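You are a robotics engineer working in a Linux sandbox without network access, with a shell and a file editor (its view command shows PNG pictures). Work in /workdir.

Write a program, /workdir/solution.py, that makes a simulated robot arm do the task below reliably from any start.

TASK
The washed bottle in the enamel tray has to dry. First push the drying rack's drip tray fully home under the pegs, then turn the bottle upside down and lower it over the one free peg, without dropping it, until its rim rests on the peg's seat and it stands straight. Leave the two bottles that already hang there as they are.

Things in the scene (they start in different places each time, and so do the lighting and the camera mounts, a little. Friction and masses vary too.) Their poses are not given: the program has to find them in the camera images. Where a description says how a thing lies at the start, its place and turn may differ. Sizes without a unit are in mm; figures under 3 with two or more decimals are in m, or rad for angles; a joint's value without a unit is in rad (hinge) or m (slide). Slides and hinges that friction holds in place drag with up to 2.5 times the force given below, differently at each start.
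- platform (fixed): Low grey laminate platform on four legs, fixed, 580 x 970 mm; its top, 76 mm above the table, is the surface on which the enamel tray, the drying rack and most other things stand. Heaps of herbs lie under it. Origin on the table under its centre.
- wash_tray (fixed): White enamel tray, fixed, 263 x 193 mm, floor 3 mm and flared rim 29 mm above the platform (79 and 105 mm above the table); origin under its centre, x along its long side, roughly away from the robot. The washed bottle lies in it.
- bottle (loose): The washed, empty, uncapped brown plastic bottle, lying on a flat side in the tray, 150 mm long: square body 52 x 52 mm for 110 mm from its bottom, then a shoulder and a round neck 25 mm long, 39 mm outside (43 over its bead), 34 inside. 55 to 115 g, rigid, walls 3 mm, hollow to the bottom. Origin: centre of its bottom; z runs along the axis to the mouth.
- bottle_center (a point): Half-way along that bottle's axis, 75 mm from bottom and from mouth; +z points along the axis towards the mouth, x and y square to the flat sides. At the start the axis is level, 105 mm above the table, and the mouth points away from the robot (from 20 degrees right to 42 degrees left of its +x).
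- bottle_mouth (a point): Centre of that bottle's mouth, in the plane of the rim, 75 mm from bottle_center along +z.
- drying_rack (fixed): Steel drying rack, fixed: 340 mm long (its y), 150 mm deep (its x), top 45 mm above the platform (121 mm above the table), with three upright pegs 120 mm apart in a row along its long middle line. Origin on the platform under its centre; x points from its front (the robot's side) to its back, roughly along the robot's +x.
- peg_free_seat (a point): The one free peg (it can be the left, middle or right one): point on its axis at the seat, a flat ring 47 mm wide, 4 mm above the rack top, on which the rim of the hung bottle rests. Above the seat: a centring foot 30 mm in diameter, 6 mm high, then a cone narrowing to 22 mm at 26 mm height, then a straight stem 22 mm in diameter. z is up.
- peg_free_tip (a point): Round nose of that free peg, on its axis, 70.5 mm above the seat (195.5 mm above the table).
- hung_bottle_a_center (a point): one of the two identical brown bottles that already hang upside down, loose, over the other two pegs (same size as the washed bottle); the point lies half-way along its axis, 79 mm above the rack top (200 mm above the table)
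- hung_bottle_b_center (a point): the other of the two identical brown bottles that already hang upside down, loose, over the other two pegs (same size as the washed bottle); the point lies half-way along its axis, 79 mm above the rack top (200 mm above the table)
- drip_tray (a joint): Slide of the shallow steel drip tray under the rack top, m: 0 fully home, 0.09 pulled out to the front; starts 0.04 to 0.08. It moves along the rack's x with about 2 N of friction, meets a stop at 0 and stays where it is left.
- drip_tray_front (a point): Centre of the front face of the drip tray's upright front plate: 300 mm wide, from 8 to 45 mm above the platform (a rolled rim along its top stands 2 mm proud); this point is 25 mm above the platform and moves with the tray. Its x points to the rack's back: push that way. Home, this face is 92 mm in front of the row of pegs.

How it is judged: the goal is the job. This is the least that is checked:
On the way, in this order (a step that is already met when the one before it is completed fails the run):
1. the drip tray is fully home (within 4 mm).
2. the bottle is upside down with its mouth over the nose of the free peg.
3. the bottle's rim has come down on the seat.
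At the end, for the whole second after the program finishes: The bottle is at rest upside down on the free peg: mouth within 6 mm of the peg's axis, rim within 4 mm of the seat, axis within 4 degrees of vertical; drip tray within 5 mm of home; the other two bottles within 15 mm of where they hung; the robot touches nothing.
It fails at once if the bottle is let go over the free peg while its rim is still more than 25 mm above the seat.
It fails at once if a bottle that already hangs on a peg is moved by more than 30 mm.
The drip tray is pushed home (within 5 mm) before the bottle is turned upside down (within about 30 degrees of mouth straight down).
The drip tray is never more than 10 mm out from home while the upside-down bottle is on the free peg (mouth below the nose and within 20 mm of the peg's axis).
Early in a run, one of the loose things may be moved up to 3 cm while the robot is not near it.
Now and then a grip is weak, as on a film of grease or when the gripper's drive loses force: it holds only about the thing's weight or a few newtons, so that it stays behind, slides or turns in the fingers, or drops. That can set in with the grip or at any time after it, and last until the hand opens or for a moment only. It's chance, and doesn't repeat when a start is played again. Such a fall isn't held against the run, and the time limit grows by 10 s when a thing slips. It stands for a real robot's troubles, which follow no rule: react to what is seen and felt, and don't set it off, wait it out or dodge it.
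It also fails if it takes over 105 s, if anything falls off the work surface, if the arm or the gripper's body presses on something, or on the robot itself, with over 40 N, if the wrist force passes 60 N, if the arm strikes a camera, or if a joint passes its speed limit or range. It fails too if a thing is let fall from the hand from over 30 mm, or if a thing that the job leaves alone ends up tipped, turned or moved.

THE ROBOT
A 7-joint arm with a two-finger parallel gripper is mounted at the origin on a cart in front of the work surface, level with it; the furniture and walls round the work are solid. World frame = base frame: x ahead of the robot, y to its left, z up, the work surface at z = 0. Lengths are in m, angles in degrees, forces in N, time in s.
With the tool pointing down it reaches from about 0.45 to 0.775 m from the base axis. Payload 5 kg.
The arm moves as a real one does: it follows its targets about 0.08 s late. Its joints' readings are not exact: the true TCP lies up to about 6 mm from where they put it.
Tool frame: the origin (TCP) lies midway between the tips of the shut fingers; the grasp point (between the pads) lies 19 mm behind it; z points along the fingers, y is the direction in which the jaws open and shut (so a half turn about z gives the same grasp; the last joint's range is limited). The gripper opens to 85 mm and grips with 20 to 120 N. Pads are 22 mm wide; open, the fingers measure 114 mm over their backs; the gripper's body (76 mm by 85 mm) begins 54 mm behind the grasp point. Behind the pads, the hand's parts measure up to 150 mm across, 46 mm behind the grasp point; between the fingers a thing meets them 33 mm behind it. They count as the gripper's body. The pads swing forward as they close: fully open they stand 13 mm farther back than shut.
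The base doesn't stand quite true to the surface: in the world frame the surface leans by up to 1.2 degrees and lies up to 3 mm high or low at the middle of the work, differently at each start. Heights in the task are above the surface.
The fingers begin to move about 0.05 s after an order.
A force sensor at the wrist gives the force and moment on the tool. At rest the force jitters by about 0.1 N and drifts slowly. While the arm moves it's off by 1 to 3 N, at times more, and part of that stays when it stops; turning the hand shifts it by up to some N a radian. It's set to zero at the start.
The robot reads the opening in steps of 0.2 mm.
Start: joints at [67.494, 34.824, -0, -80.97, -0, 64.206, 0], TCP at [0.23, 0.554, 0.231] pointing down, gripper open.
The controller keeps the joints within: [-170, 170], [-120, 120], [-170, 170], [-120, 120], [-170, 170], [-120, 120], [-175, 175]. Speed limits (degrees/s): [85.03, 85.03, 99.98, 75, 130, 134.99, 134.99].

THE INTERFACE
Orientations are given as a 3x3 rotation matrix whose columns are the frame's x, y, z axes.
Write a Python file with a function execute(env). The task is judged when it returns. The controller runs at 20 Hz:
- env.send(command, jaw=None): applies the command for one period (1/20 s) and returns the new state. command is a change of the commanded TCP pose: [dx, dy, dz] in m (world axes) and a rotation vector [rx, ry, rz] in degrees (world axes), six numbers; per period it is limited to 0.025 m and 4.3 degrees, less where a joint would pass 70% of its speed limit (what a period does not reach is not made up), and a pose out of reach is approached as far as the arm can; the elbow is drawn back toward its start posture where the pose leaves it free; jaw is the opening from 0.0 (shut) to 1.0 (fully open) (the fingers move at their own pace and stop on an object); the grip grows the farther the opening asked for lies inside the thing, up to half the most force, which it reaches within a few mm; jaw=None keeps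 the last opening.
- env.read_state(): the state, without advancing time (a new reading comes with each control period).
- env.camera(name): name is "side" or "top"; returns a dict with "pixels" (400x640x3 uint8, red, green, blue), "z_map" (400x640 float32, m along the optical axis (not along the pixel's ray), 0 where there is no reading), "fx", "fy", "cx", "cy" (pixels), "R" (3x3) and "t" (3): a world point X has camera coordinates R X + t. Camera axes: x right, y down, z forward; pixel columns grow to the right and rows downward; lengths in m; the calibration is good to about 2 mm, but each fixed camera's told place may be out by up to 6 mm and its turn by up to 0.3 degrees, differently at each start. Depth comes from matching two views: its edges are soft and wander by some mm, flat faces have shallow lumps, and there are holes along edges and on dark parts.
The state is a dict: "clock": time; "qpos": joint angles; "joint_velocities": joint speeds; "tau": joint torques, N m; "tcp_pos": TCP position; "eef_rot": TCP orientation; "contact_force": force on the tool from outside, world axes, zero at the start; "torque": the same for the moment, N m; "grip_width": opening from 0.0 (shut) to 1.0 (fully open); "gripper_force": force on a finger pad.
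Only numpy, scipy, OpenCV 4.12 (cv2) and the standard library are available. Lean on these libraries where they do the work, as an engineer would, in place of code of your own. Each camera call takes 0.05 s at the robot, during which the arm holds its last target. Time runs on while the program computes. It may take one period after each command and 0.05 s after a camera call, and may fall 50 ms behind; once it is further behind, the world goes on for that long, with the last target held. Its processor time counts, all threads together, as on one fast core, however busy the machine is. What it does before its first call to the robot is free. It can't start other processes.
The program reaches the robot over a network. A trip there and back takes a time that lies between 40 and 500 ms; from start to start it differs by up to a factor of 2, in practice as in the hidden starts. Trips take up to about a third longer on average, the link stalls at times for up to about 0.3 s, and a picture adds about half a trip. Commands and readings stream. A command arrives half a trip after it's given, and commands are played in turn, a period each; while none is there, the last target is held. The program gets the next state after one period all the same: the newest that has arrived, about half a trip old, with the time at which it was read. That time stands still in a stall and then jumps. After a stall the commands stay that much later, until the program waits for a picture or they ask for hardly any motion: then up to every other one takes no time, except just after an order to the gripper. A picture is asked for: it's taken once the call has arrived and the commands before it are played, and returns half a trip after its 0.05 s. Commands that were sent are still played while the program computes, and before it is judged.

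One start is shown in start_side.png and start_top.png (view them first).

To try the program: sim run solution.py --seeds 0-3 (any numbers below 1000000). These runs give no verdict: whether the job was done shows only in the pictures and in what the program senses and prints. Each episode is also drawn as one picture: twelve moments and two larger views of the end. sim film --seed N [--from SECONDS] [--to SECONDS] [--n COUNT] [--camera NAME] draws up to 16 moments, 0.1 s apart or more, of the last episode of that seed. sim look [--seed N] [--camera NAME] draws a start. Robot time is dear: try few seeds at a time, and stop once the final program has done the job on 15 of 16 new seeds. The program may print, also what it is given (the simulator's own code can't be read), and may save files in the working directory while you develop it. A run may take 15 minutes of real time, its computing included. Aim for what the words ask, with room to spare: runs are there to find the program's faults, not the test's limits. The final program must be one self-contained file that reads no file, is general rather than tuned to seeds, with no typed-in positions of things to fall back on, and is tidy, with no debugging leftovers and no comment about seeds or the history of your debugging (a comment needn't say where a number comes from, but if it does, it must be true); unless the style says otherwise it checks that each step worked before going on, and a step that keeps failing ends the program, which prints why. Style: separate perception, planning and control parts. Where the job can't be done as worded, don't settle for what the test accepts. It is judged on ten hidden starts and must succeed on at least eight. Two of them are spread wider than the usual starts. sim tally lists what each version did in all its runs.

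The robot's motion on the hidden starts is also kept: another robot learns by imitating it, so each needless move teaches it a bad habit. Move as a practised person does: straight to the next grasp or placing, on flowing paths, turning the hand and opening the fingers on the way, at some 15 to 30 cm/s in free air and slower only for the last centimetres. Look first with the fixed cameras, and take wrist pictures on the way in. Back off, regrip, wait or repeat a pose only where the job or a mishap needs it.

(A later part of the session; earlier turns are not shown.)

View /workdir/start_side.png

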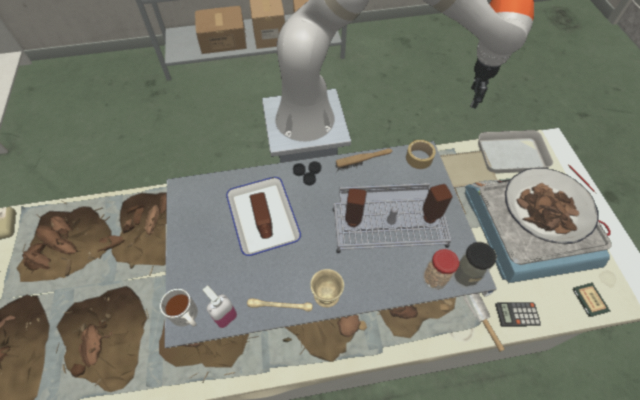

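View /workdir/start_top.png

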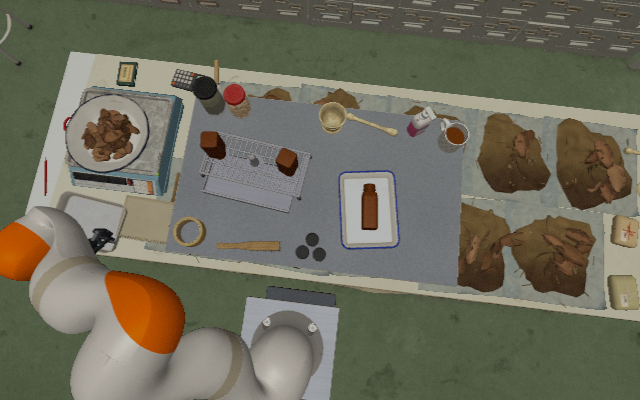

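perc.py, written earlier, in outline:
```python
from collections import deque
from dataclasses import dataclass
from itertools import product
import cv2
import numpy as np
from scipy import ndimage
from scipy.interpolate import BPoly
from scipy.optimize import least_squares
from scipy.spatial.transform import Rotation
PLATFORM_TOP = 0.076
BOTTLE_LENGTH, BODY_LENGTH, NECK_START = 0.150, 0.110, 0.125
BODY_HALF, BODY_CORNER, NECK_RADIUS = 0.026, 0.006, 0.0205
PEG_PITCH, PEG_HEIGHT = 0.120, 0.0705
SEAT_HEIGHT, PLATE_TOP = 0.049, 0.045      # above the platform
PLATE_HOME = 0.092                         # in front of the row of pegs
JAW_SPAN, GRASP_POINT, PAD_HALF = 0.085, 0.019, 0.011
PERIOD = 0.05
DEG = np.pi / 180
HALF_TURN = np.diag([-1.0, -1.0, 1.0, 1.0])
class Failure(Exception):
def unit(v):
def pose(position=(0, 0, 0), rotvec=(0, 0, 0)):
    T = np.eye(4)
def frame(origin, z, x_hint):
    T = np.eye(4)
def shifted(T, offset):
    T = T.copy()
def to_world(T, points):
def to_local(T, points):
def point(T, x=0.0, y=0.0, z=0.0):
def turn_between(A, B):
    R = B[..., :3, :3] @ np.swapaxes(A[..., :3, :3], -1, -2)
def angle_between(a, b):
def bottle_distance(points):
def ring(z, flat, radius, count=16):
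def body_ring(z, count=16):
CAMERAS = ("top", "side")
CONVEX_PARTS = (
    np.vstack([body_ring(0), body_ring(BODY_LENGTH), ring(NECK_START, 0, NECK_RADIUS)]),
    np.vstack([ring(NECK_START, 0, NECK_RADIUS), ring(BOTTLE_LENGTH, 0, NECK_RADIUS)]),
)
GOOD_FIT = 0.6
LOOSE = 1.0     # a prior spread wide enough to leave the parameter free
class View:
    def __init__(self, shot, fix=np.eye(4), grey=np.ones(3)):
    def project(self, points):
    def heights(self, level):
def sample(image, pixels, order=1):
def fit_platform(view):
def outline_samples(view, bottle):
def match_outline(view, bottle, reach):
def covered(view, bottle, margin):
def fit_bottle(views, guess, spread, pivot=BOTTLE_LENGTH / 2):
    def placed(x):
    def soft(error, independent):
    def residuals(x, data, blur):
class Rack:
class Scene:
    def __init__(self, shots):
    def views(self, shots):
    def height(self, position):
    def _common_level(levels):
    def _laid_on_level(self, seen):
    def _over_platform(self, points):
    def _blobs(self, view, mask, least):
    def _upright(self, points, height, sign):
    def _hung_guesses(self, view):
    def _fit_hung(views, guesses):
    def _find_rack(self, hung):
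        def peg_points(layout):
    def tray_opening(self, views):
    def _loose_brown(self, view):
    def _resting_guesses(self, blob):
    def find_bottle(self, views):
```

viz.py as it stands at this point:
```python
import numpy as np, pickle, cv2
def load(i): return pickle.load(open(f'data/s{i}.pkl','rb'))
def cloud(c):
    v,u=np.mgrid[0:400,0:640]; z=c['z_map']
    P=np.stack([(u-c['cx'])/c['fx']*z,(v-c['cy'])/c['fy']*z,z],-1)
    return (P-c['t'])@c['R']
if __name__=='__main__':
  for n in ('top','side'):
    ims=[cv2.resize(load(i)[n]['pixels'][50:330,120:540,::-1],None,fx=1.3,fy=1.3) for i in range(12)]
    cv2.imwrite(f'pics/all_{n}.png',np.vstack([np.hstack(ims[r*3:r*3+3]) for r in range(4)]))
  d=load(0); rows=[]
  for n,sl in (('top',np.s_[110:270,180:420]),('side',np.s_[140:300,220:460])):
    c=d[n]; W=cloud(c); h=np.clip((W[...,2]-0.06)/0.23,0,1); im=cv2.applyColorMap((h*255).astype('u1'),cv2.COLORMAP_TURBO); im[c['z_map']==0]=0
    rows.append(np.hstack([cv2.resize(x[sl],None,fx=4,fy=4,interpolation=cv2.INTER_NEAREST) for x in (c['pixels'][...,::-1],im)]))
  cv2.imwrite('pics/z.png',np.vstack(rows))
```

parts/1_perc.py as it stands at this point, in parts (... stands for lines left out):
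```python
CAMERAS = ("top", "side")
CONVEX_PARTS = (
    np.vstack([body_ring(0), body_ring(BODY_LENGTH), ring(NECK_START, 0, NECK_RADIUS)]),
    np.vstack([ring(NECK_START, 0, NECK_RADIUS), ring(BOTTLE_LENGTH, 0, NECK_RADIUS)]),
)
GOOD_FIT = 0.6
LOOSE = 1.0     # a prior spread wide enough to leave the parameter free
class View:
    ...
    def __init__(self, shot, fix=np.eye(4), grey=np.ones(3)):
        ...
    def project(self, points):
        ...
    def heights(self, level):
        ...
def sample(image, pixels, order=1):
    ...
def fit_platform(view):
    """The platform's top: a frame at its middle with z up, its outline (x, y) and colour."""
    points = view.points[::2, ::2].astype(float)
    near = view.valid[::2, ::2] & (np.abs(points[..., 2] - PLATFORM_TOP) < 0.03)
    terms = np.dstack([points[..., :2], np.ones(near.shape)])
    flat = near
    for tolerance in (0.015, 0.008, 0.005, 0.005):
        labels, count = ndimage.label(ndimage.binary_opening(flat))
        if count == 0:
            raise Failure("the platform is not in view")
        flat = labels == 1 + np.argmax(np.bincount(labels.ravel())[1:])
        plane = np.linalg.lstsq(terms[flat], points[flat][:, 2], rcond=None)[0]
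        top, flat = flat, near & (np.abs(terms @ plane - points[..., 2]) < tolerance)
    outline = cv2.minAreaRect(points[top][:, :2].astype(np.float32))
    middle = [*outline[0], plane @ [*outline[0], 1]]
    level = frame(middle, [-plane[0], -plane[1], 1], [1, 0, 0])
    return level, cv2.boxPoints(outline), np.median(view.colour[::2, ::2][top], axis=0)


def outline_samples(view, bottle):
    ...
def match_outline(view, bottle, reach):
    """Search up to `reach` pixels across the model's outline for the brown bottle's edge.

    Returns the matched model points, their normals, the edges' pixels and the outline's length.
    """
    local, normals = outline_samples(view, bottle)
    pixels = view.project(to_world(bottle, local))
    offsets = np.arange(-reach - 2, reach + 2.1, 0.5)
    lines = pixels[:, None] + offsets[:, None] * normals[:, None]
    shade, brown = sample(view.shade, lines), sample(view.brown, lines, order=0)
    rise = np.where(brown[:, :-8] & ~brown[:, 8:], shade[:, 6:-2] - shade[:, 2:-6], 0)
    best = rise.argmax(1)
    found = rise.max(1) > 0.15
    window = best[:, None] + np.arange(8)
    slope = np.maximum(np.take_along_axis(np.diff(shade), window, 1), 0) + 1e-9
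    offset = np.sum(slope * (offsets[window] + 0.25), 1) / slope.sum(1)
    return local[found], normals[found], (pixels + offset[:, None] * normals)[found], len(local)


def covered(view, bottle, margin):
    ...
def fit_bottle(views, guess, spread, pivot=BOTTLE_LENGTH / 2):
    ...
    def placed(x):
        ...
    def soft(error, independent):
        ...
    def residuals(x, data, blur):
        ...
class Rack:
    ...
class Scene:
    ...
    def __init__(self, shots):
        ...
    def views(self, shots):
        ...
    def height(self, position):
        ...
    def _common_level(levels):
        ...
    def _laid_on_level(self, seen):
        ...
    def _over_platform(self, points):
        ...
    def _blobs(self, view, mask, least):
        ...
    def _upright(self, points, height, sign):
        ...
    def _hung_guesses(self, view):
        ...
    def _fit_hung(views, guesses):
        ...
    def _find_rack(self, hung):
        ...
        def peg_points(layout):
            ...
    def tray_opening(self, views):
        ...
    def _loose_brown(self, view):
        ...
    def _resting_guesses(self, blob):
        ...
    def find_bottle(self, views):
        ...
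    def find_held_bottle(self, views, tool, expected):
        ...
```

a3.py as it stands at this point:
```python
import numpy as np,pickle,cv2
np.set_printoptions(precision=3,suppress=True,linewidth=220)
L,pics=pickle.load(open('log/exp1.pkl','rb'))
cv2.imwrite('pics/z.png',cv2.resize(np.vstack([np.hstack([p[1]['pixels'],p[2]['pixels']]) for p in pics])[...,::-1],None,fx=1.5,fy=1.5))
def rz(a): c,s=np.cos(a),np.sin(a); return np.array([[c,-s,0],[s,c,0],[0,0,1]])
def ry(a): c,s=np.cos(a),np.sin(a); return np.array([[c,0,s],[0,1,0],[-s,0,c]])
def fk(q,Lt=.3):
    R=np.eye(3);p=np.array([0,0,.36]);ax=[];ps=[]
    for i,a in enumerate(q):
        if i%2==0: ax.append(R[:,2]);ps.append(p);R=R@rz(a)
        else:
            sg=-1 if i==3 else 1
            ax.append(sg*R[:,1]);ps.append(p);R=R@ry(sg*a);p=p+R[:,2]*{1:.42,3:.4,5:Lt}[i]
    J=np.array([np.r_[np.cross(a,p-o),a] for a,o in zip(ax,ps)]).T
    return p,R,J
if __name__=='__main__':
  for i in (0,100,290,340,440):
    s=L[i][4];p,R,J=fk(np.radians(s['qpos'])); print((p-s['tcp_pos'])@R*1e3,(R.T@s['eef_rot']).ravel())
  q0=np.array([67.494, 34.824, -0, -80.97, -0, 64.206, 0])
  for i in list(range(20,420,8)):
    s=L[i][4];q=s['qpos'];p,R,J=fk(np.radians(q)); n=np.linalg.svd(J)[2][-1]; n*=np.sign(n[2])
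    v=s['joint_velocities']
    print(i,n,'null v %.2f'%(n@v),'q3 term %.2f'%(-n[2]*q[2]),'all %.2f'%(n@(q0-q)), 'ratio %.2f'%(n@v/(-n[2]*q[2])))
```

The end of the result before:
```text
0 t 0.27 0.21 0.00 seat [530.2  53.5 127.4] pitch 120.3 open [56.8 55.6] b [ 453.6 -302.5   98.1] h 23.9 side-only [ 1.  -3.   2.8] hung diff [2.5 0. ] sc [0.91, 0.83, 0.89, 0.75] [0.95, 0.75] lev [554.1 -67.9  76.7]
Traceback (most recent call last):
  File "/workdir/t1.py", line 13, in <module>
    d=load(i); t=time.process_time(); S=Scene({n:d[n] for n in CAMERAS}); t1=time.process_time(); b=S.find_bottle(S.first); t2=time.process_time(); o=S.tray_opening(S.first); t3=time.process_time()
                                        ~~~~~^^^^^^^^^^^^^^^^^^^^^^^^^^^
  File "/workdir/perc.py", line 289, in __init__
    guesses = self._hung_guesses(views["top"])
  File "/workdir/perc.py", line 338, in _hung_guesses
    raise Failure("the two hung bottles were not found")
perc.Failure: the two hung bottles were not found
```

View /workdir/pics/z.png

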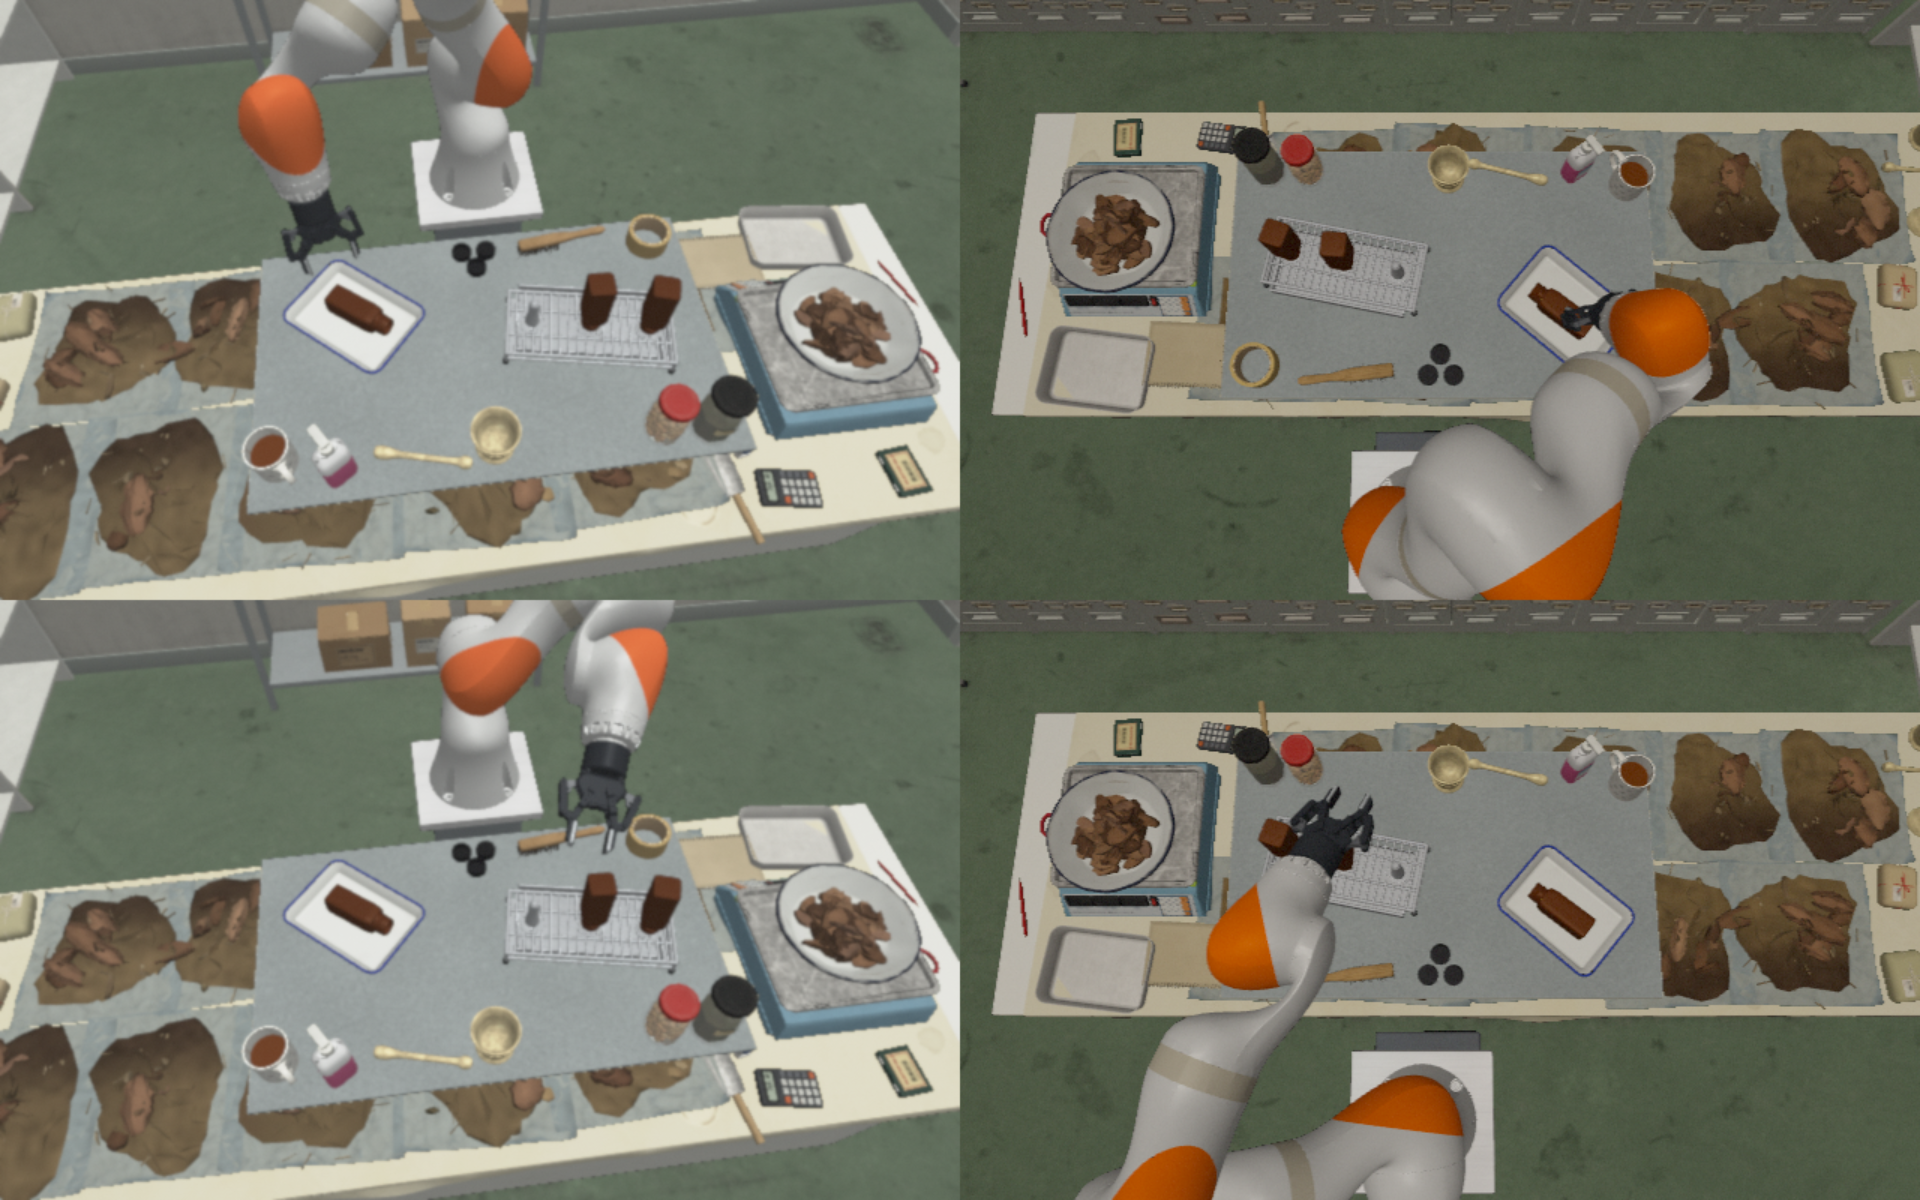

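```bash
cd /workdir; sed -i '/^cv2.imwrite/d' a3.py; python3 - <<'E'
s=open('parts/1_perc.py').read()
a=s.index('    points = view.points[::2, ::2].astype(float)'); b=s.index('    middle = [*outline[0]')
s=s[:a]+'''    points, valid = view.points[::2, ::2].astype(float), view.valid[::2, ::2]
    terms = np.dstack([points[..., :2], np.ones(valid.shape)])
    plane = np.array([0, 0, PLATFORM_TOP])
    for tolerance in (0.025, 0.012, 0.006, 0.005):
        flat = valid & (np.abs(terms @ plane - points[..., 2]) < tolerance)
        labels, count = ndimage.label(cv2.medianBlur(flat.astype(np.uint8), 3))
        if count == 0:
            raise Failure("the platform is not in view")
        top = flat & (labels == 1 + np.argmax(np.bincount(labels.ravel())[1:]))
        plane = np.linalg.lstsq(terms[top], points[top][:, 2], rcond=None)[0]
    outline = cv2.minAreaRect(points[top][:, :2].astype(np.float32))
'''+s[b:]
open('parts/1_perc.py','w').write(s)
E
cat parts/0_head.py parts/1_perc.py > perc.py
cat > t2.py <<'E'
from perc import *
from viz import load
rows=[]
for i in (0,1,5):
  r=[]
  for n in CAMERAS:
    c=load(i)[n]; v=View(c); l,o,g=fit_platform(v); v=View(c,grey=g); h=v.heights(l); print(i,n,l[:3,3].round(3),o.round(2).tolist())
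    im=cv2.applyColorMap(np.clip(h/.02*128+128,0,255).astype('u1'),cv2.COLORMAP_TURBO); im[v.brown]=255; r.append(im)
  rows.append(np.hstack(r))
cv2.imwrite('pics/z.png',np.vstack(rows))
E
python3 t2.py
```

View /workdir/pics/z.png

```text
0 top [ 0.556 -0.044  0.087] [[0.27000001072883606, -0.5199999809265137], [0.8399999737739563, -0.5299999713897705], [0.8399999737739563, 0.4399999976158142], [0.27000001072883606, 0.4399999976158142]]
0 side [ 0.552 -0.041  0.071] [[0.27000001072883606, -0.5299999713897705], [0.8399999737739563, -0.5299999713897705], [0.8399999737739563, 0.4399999976158142], [0.27000001072883606, 0.4399999976158142]]
1 top [ 0.554 -0.04   0.069] [[0.27000001072883606, -0.5199999809265137], [0.8399999737739563, -0.5299999713897705], [0.8399999737739563, 0.4399999976158142], [0.27000001072883606, 0.44999998807907104]]
1 side [ 0.561 -0.047  0.076] [[0.27000001072883606, -0.5299999713897705], [0.8399999737739563, -0.5299999713897705], [0.8500000238418579, 0.4399999976158142], [0.2800000011920929, 0.4399999976158142]]
5 top [ 0.555 -0.042  0.068] [[0.25999999046325684, -0.5199999809265137], [0.8399999737739563, -0.5299999713897705], [0.8500000238418579, 0.4399999976158142], [0.27000001072883606, 0.4399999976158142]]
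5 side [ 0.56  -0.047  0.081] [[0.27000001072883606, 0.4300000071525574], [0.2800000011920929, -0.5299999713897705], [0.8399999737739563, -0.5199999809265137], [0.8399999737739563, 0.4300000071525574]]
```

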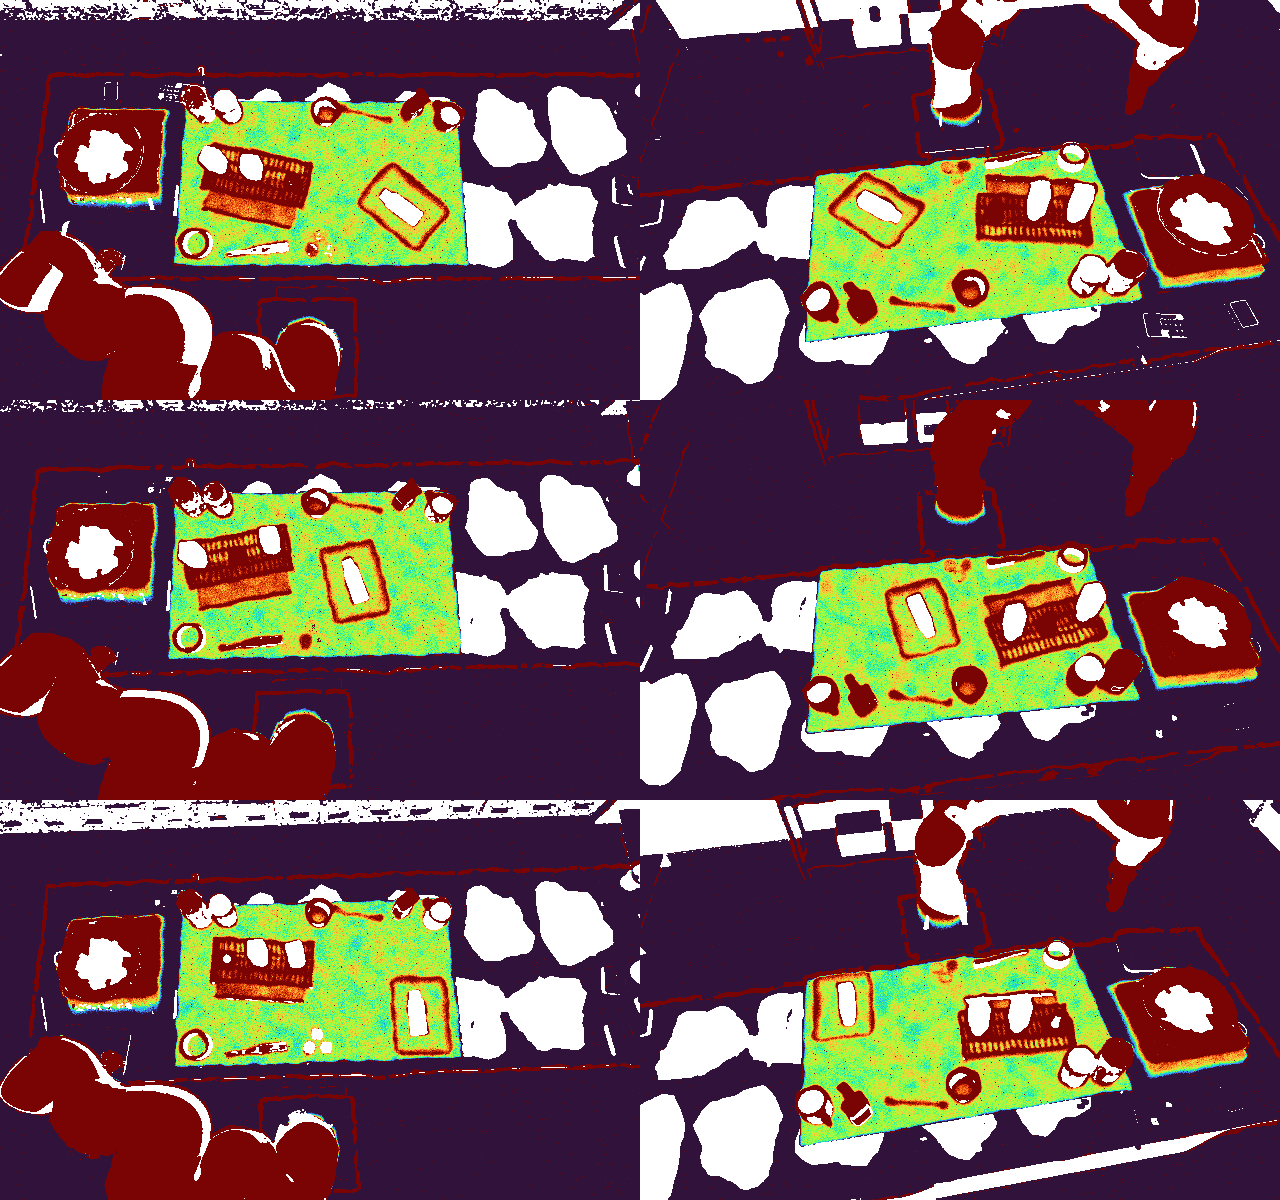

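```bash
cd /workdir; python3 - <<'E'
s=open('parts/1_perc.py').read()
s=s.replace('''    return level, cv2.boxPoints(outline), np.median(view.colour[::2, ::2][top], axis=0)
''','''    colours = view.colour[::2, ::2][flat & (cv2.fillConvexPoly(
        np.zeros(top.shape, np.uint8), cv2.convexHull(cv2.findNonZero(top.astype(np.uint8))), 1) > 0)]
    brightness = colours.mean(1)
    enamel = np.median(colours[brightness >= np.percentile(brightness, 98)], axis=0)
    return level, cv2.boxPoints(outline), enamel / enamel.mean() * np.median(brightness)
''').replace('''its outline (x, y) and colour."""''','''its outline (x, y), and a
    reference grey with the platform's brightness and the white enamel's tint."""''')
open('parts/1_perc.py','w').write(s)
E
cat parts/0_head.py parts/1_perc.py > perc.py; sed -i 's/for i in (0,1,5)/for i in (0,5,10,11)/; s/; print(i,n.*$//' t2.py; python3 t2.py; cp pics/z.png pics/z2.png;  OMP_NUM_THREADS=1 OPENBLAS_NUM_THREADS=1 python3 t1.py
```

View /workdir/pics/z2.png

View /workdir/pics/z.png

```text
0 t 0.25 0.08 0.00 seat [530.   53.5 127.1] pitch 120.3 open [56.8 55.6] b [ 453.6 -302.4   97.8] h 23.8 side-only [ 1.  -3.1  3. ] hung diff [2.5 0. ] sc [0.91, 0.83, 0.89, 0.75] [0.95, 0.75] lev [553.6 -42.7  76.8]
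1 t 0.23 0.07 0.00 seat [602.7 208.6 123.3] pitch 240.6 open [64.2 58.8] b [ 515.1 -176.2  105.3] h 29.5 side-only [-0.9 -0.8 -1.5] hung diff [-0.3 -0.1] sc [0.91, 0.93, 0.75, 0.77] [0.99, 0.7] lev [557.5 -43.4  75. ]
2 t 0.21 0.08 0.00 seat [608.8 238.4 130. ] pitch 240.3 open [52.6 47.9] b [ 559.8 -322.7   97.5] h 26.2 side-only [ 0.7 -1.5  1.1] hung diff [-0.4  1. ] sc [0.93, 0.93, 0.87, 0.66] [0.97, 0.71] lev [562.1 -43.4  75.9]
3 t 0.20 0.07 0.00 seat [616.3 211.3 124.8] pitch 121.0 open [49.6 45. ] b [ 537.8 -255.7  101.9] h 28.4 side-only [0.4 0.3 1.4] hung diff [0.3 0.1] sc [0.95, 0.96, 0.85, 0.78] [0.98, 0.83] lev [556.6 -47.5  74.2]
4 t 0.21 0.07 0.00 seat [586.5  19.5 124.2] pitch 120.0 open [68.7 62.8] b [ 509.4 -336.   102.7] h 25.9 side-only [1.9 0.4 2.8] hung diff [0.  0.3] sc [0.93, 0.99, 0.81, 0.78] [0.99, 0.83] lev [555.3 -46.4  75.7]
5 t 0.22 0.07 0.00 seat [622.3 254.7 129.6] pitch 120.4 open [43.5 38. ] b [ 418.1 -380.7   96.3] h 26.2 side-only [2.7 0.7 1.1] hung diff [0.8 0.1] sc [0.95, 0.95, 0.73, 0.72] [0.99, 0.74] lev [557.6 -44.3  75.6]
6 t 0.20 0.07 0.00 seat [588.9 158.1 125.8] pitch 119.9 open [66.5 62.6] b [ 447.5 -308.7  105.8] h 27.9 side-only [0.3 2.2 0.5] hung diff [-2.4  0.4] sc [0.98, 0.96, 0.72, 0.78] [0.99, 0.81] lev [560.  -41.4  76.8]
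7 t 0.23 0.08 0.00 seat [569.9  28.4 126. ] pitch 120.5 open [63.4 59.5] b [ 436.5 -264.1   99.8] h 28.9 side-only [-0.9  0.4 -0.7] hung diff [-1.  -0.5] sc [0.97, 0.93, 0.81, 0.77] [0.99, 0.77] lev [555.8 -43.7  75.6]
8 t 0.25 0.07 0.00 seat [657.4  50.8 124.7] pitch 120.2 open [67.6 63.7] b [ 528.7 -262.1  105.5] h 28.1 side-only [ 3.1 -2.1 -0.9] hung diff [0.3 0.3] sc [0.87, 0.89, 0.75, 0.74] [0.99, 0.84] lev [557.1 -49.2  76.6]
9 t 0.21 0.07 0.00 seat [573.5 300.  121.8] pitch 120.8 open [62.  53.9] b [ 460.3 -389.7  104.6] h 25.5 side-only [ 4.9 -0.1 -0.4] hung diff [0.4 0.3] sc [0.97, 0.93, 0.73, 0.72] [0.99, 0.83] lev [559.7 -43.5  75.3]
10 t 0.20 0.21 0.00 seat [579.7 148.7 128. ] pitch 239.8 open [53.3 49.4] b [ 466.8 -413.6  101.9] h 27.7 side-only [ 0.7 -3.6 -1.5] hung diff [ 1.6 -0.2] sc [0.94, 0.88, 0.96, 0.78] [0.99, 0.75] lev [558.3 -39.9  77.1]
11 t 0.21 0.06 0.00 seat [557.5 238.7 122.3] pitch 240.7 open [46.7 45.6] b [ 473.  -286.5  101.2] h 25.3 side-only [ 0.1 -0.9  1.3] hung diff [-0.6 -0.2] sc [0.84, 0.89, 0.82, 0.82] [0.98, 0.98] lev [552.3 -47.4  74.9]
[2.1 0.3]
[ 0.8 -1.6]
[[ 977.9  208.9    4.1  554.8]
 [-208.8  977.9  -12.4  171.5]
 [  -6.6   11.3  999.9   79.5]
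 [   0.     0.     0.  1000. ]]
```

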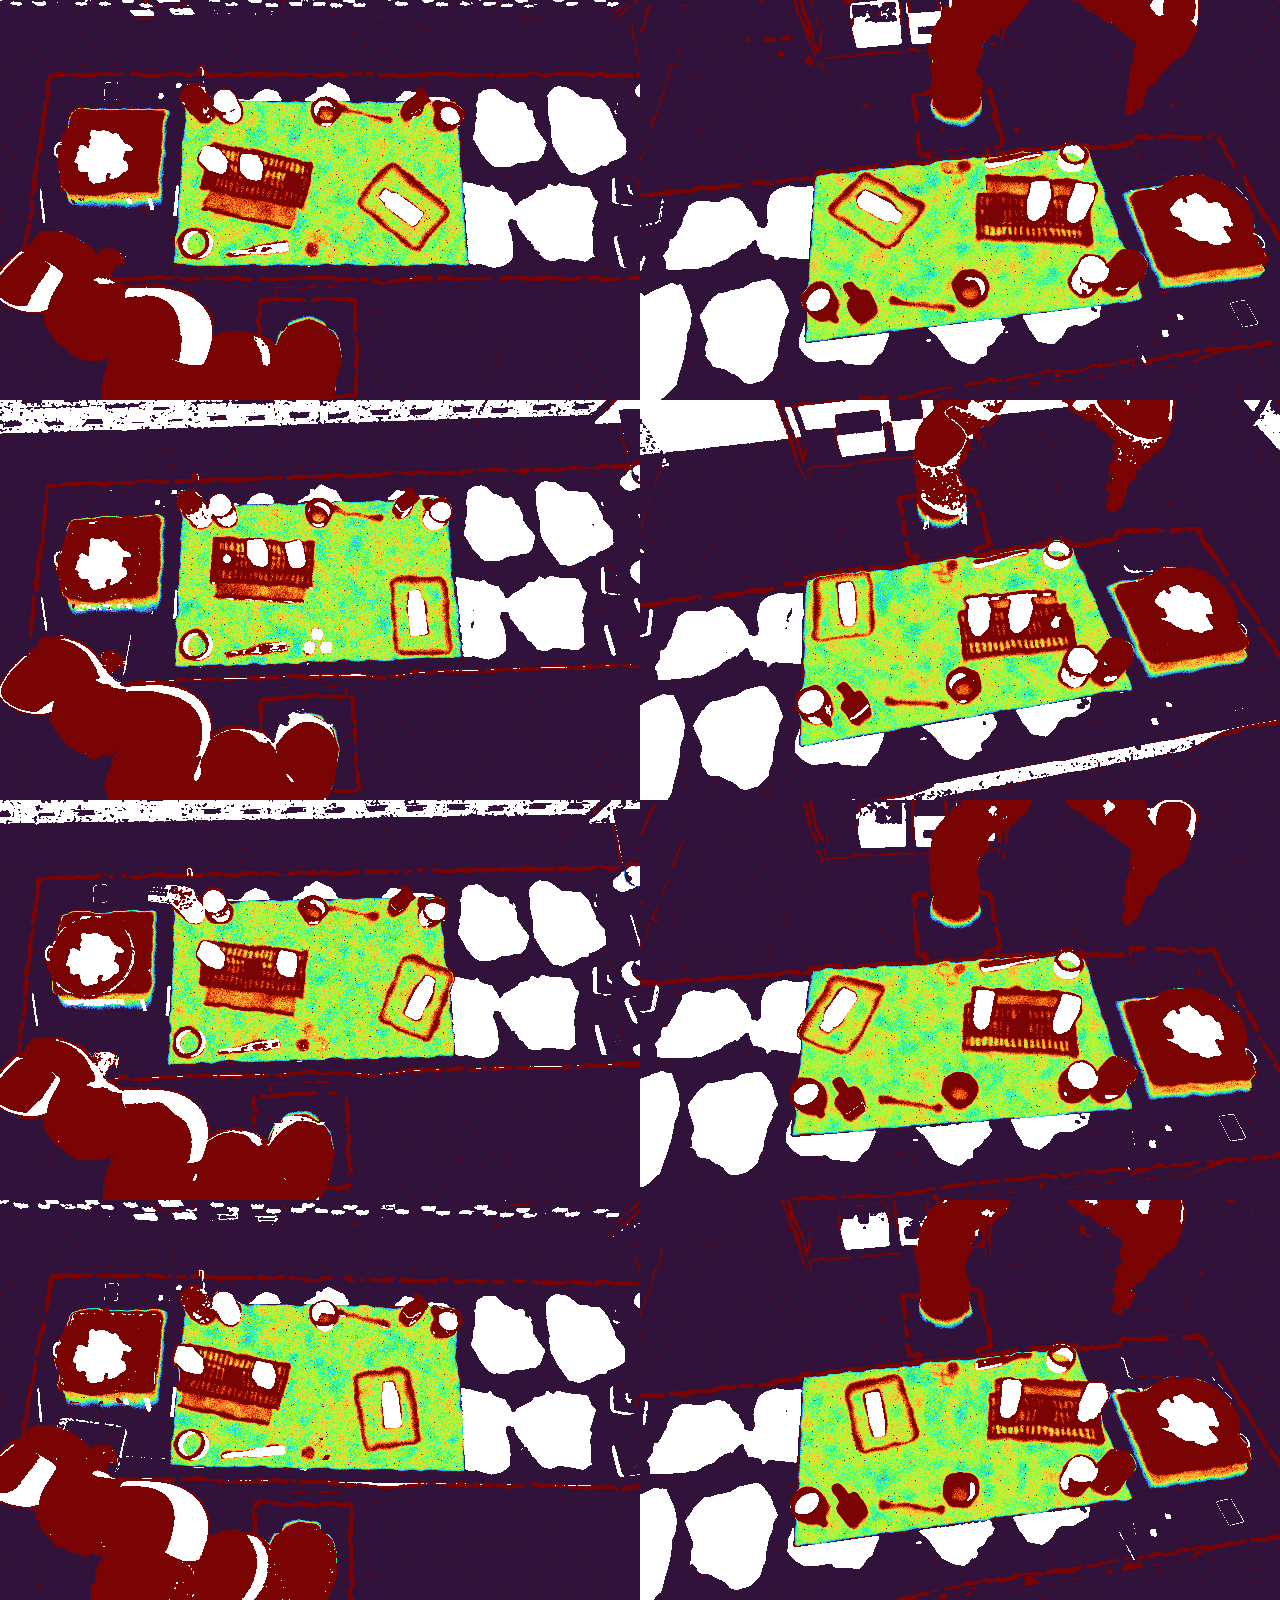

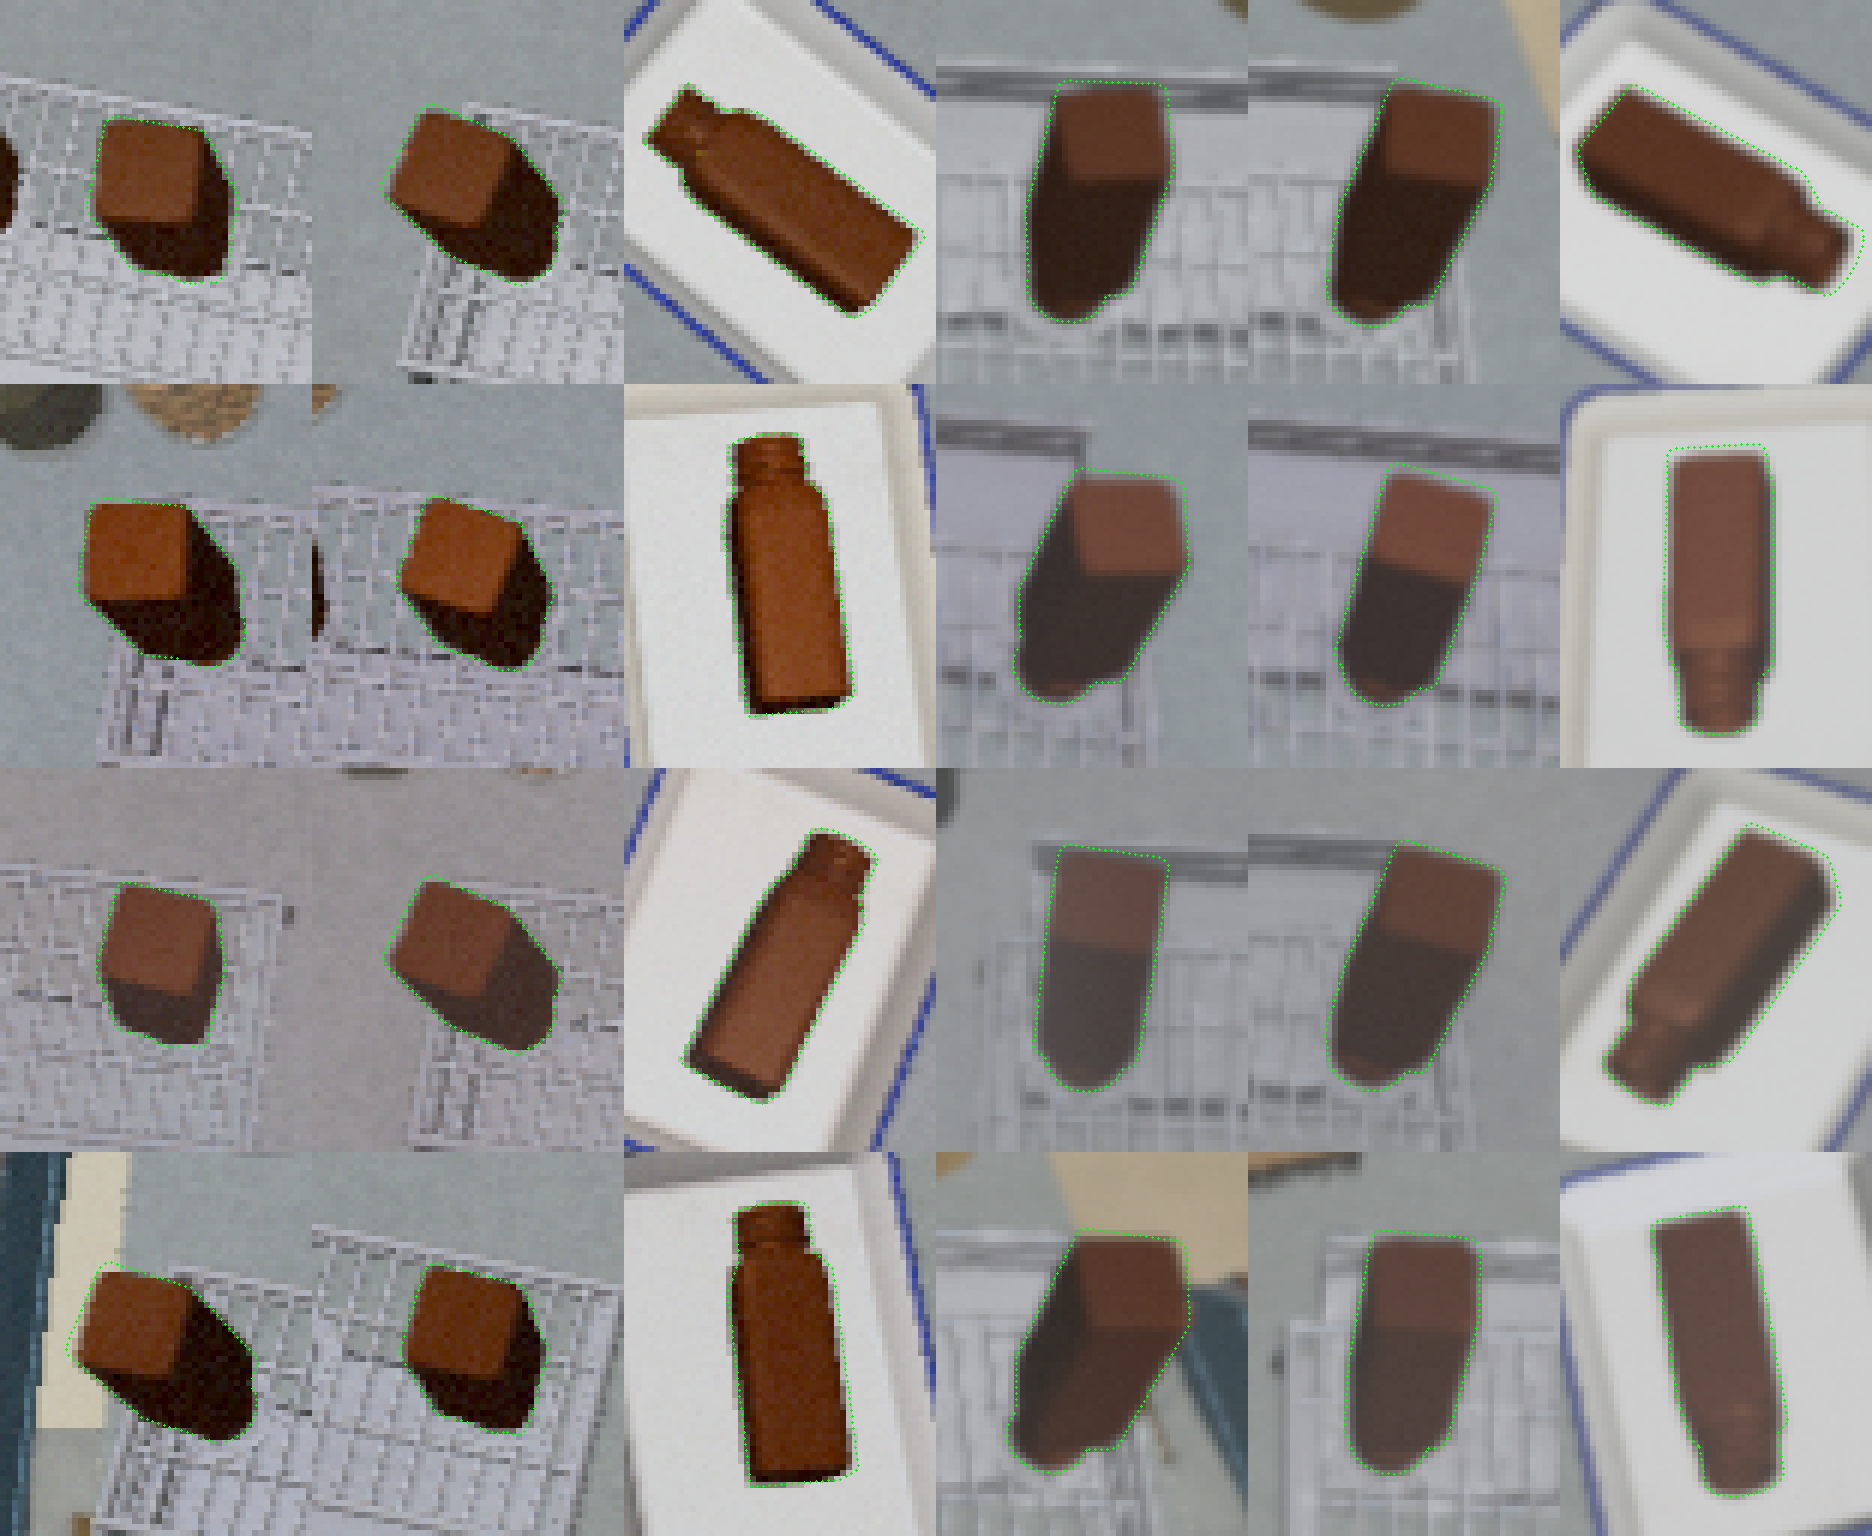

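```bash
cd /workdir; cat > t3.py <<'E'
import perc
from perc import *
from viz import load
import inspect,sys
src=inspect.getsource(match_outline)
D=[]
for i in range(12):
    d=load(i); S=Scene({n:d[n] for n in CAMERAS}); b=S.find_bottle(S.first); D.append((S,S.rack.hung+[b]))
def ev(g,corner,cham,neck,nstart,blen,verbose=False):
    exec(src.replace('np.diff(shade)','np.diff(shade**%f)'%g),perc.__dict__)
    perc.CONVEX_PARTS=(np.vstack([ring(0,.026-corner,max(corner-cham,1e-4)),ring(cham,.026-corner,corner),ring(blen,.026-corner,corner),ring(nstart,0,neck)]),np.vstack([ring(.125,0,neck),ring(.15,0,neck)]))
    G=[[],[]]
    for S,B in D[::2]:
        for k,v in enumerate(S.first):
            for j,b in enumerate(B):
                b,_=fit_bottle([v],b,[1,1,1e-4,.002,.002,1] if j<2 else [.001,1,1,1,.002,.002])
                l,n,e,_=perc.match_outline(v,b,1.5); G[k].append(np.c_[l[:,2],np.sum((v.project(to_world(b,l))-e)*n,1)])
    o=[]
    for g_ in G:
        g_=np.vstack(g_); o.append('rms %.3f'%np.sqrt(np.mean(np.minimum(g_[:,1]**2,1)))+str([round(float(np.median(g_[(g_[:,0]>=a)&(g_[:,0]<b),1])),2) for a,b in ((-1,.006),(.006,.1),(.1,.112),(.112,.126),(.126,.149),(.149,1))]))
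    print(g,corner,cham,neck,nstart,blen,*o)
for a in [(1,.006,1e-4,.0205,.125,.11),(2.2,.006,1e-4,.0205,.125,.11),(2.2,.006,.003,.0205,.125,.11),(2.2,.008,.003,.0205,.125,.11),(2.2,.004,.003,.0205,.125,.11),(1.6,.007,.003,.02,.125,.11),(2.2,.007,.002,.02,.125,.11),(3,.006,.002,.02,.125,.11)]: ev(*a)
E
OMP_NUM_THREADS=1 python3 t3.py
```

```text
1 0.006 0.0001 0.0205 0.125 0.11 rms 0.400[0.28, 0.24, 0.32, -0.08, 0.24, 0.32] rms 0.544[0.34, 0.15, 0.42, 0.1, 0.16, 0.32]
2.2 0.006 0.0001 0.0205 0.125 0.11 rms 0.237[0.06, -0.02, 0.08, -0.37, -0.08, 0.08] rms 0.379[0.15, 0.1, 0.18, -0.19, -0.06, 0.45]
2.2 0.006 0.003 0.0205 0.125 0.11 rms 0.217[-0.03, -0.03, 0.01, -0.36, -0.08, -0.03] rms 0.306[0.07, 0.1, 0.1, -0.46, -0.12, 0.16]
2.2 0.008 0.003 0.0205 0.125 0.11 rms 0.243[-0.06, -0.16, -0.08, -0.44, -0.07, -0.03] rms 0.277[0.05, -0.01, 0.07, -0.5, -0.12, 0.16]
2.2 0.004 0.003 0.0205 0.125 0.11 rms 0.262[-0.0, 0.11, 0.09, -0.35, -0.09, -0.05] rms 0.360[0.08, 0.19, 0.18, -0.39, -0.11, 0.16]
1.6 0.007 0.003 0.02 0.125 0.11 rms 0.205[0.03, 0.03, 0.11, -0.33, -0.1, 0.02] rms 0.324[0.13, 0.15, 0.21, -0.35, -0.13, 0.25]
2.2 0.007 0.002 0.02 0.125 0.11 rms 0.228[-0.03, -0.09, 0.01, -0.49, -0.24, -0.04] rms 0.299[0.08, 0.05, 0.13, -0.46, -0.29, 0.18]
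3 0.006 0.002 0.02 0.125 0.11 rms 0.282[-0.11, -0.15, -0.09, -0.59, -0.4, -0.16] rms 0.309[-0.03, -0.03, 0.04, -0.61, -0.48, 0.03]
```

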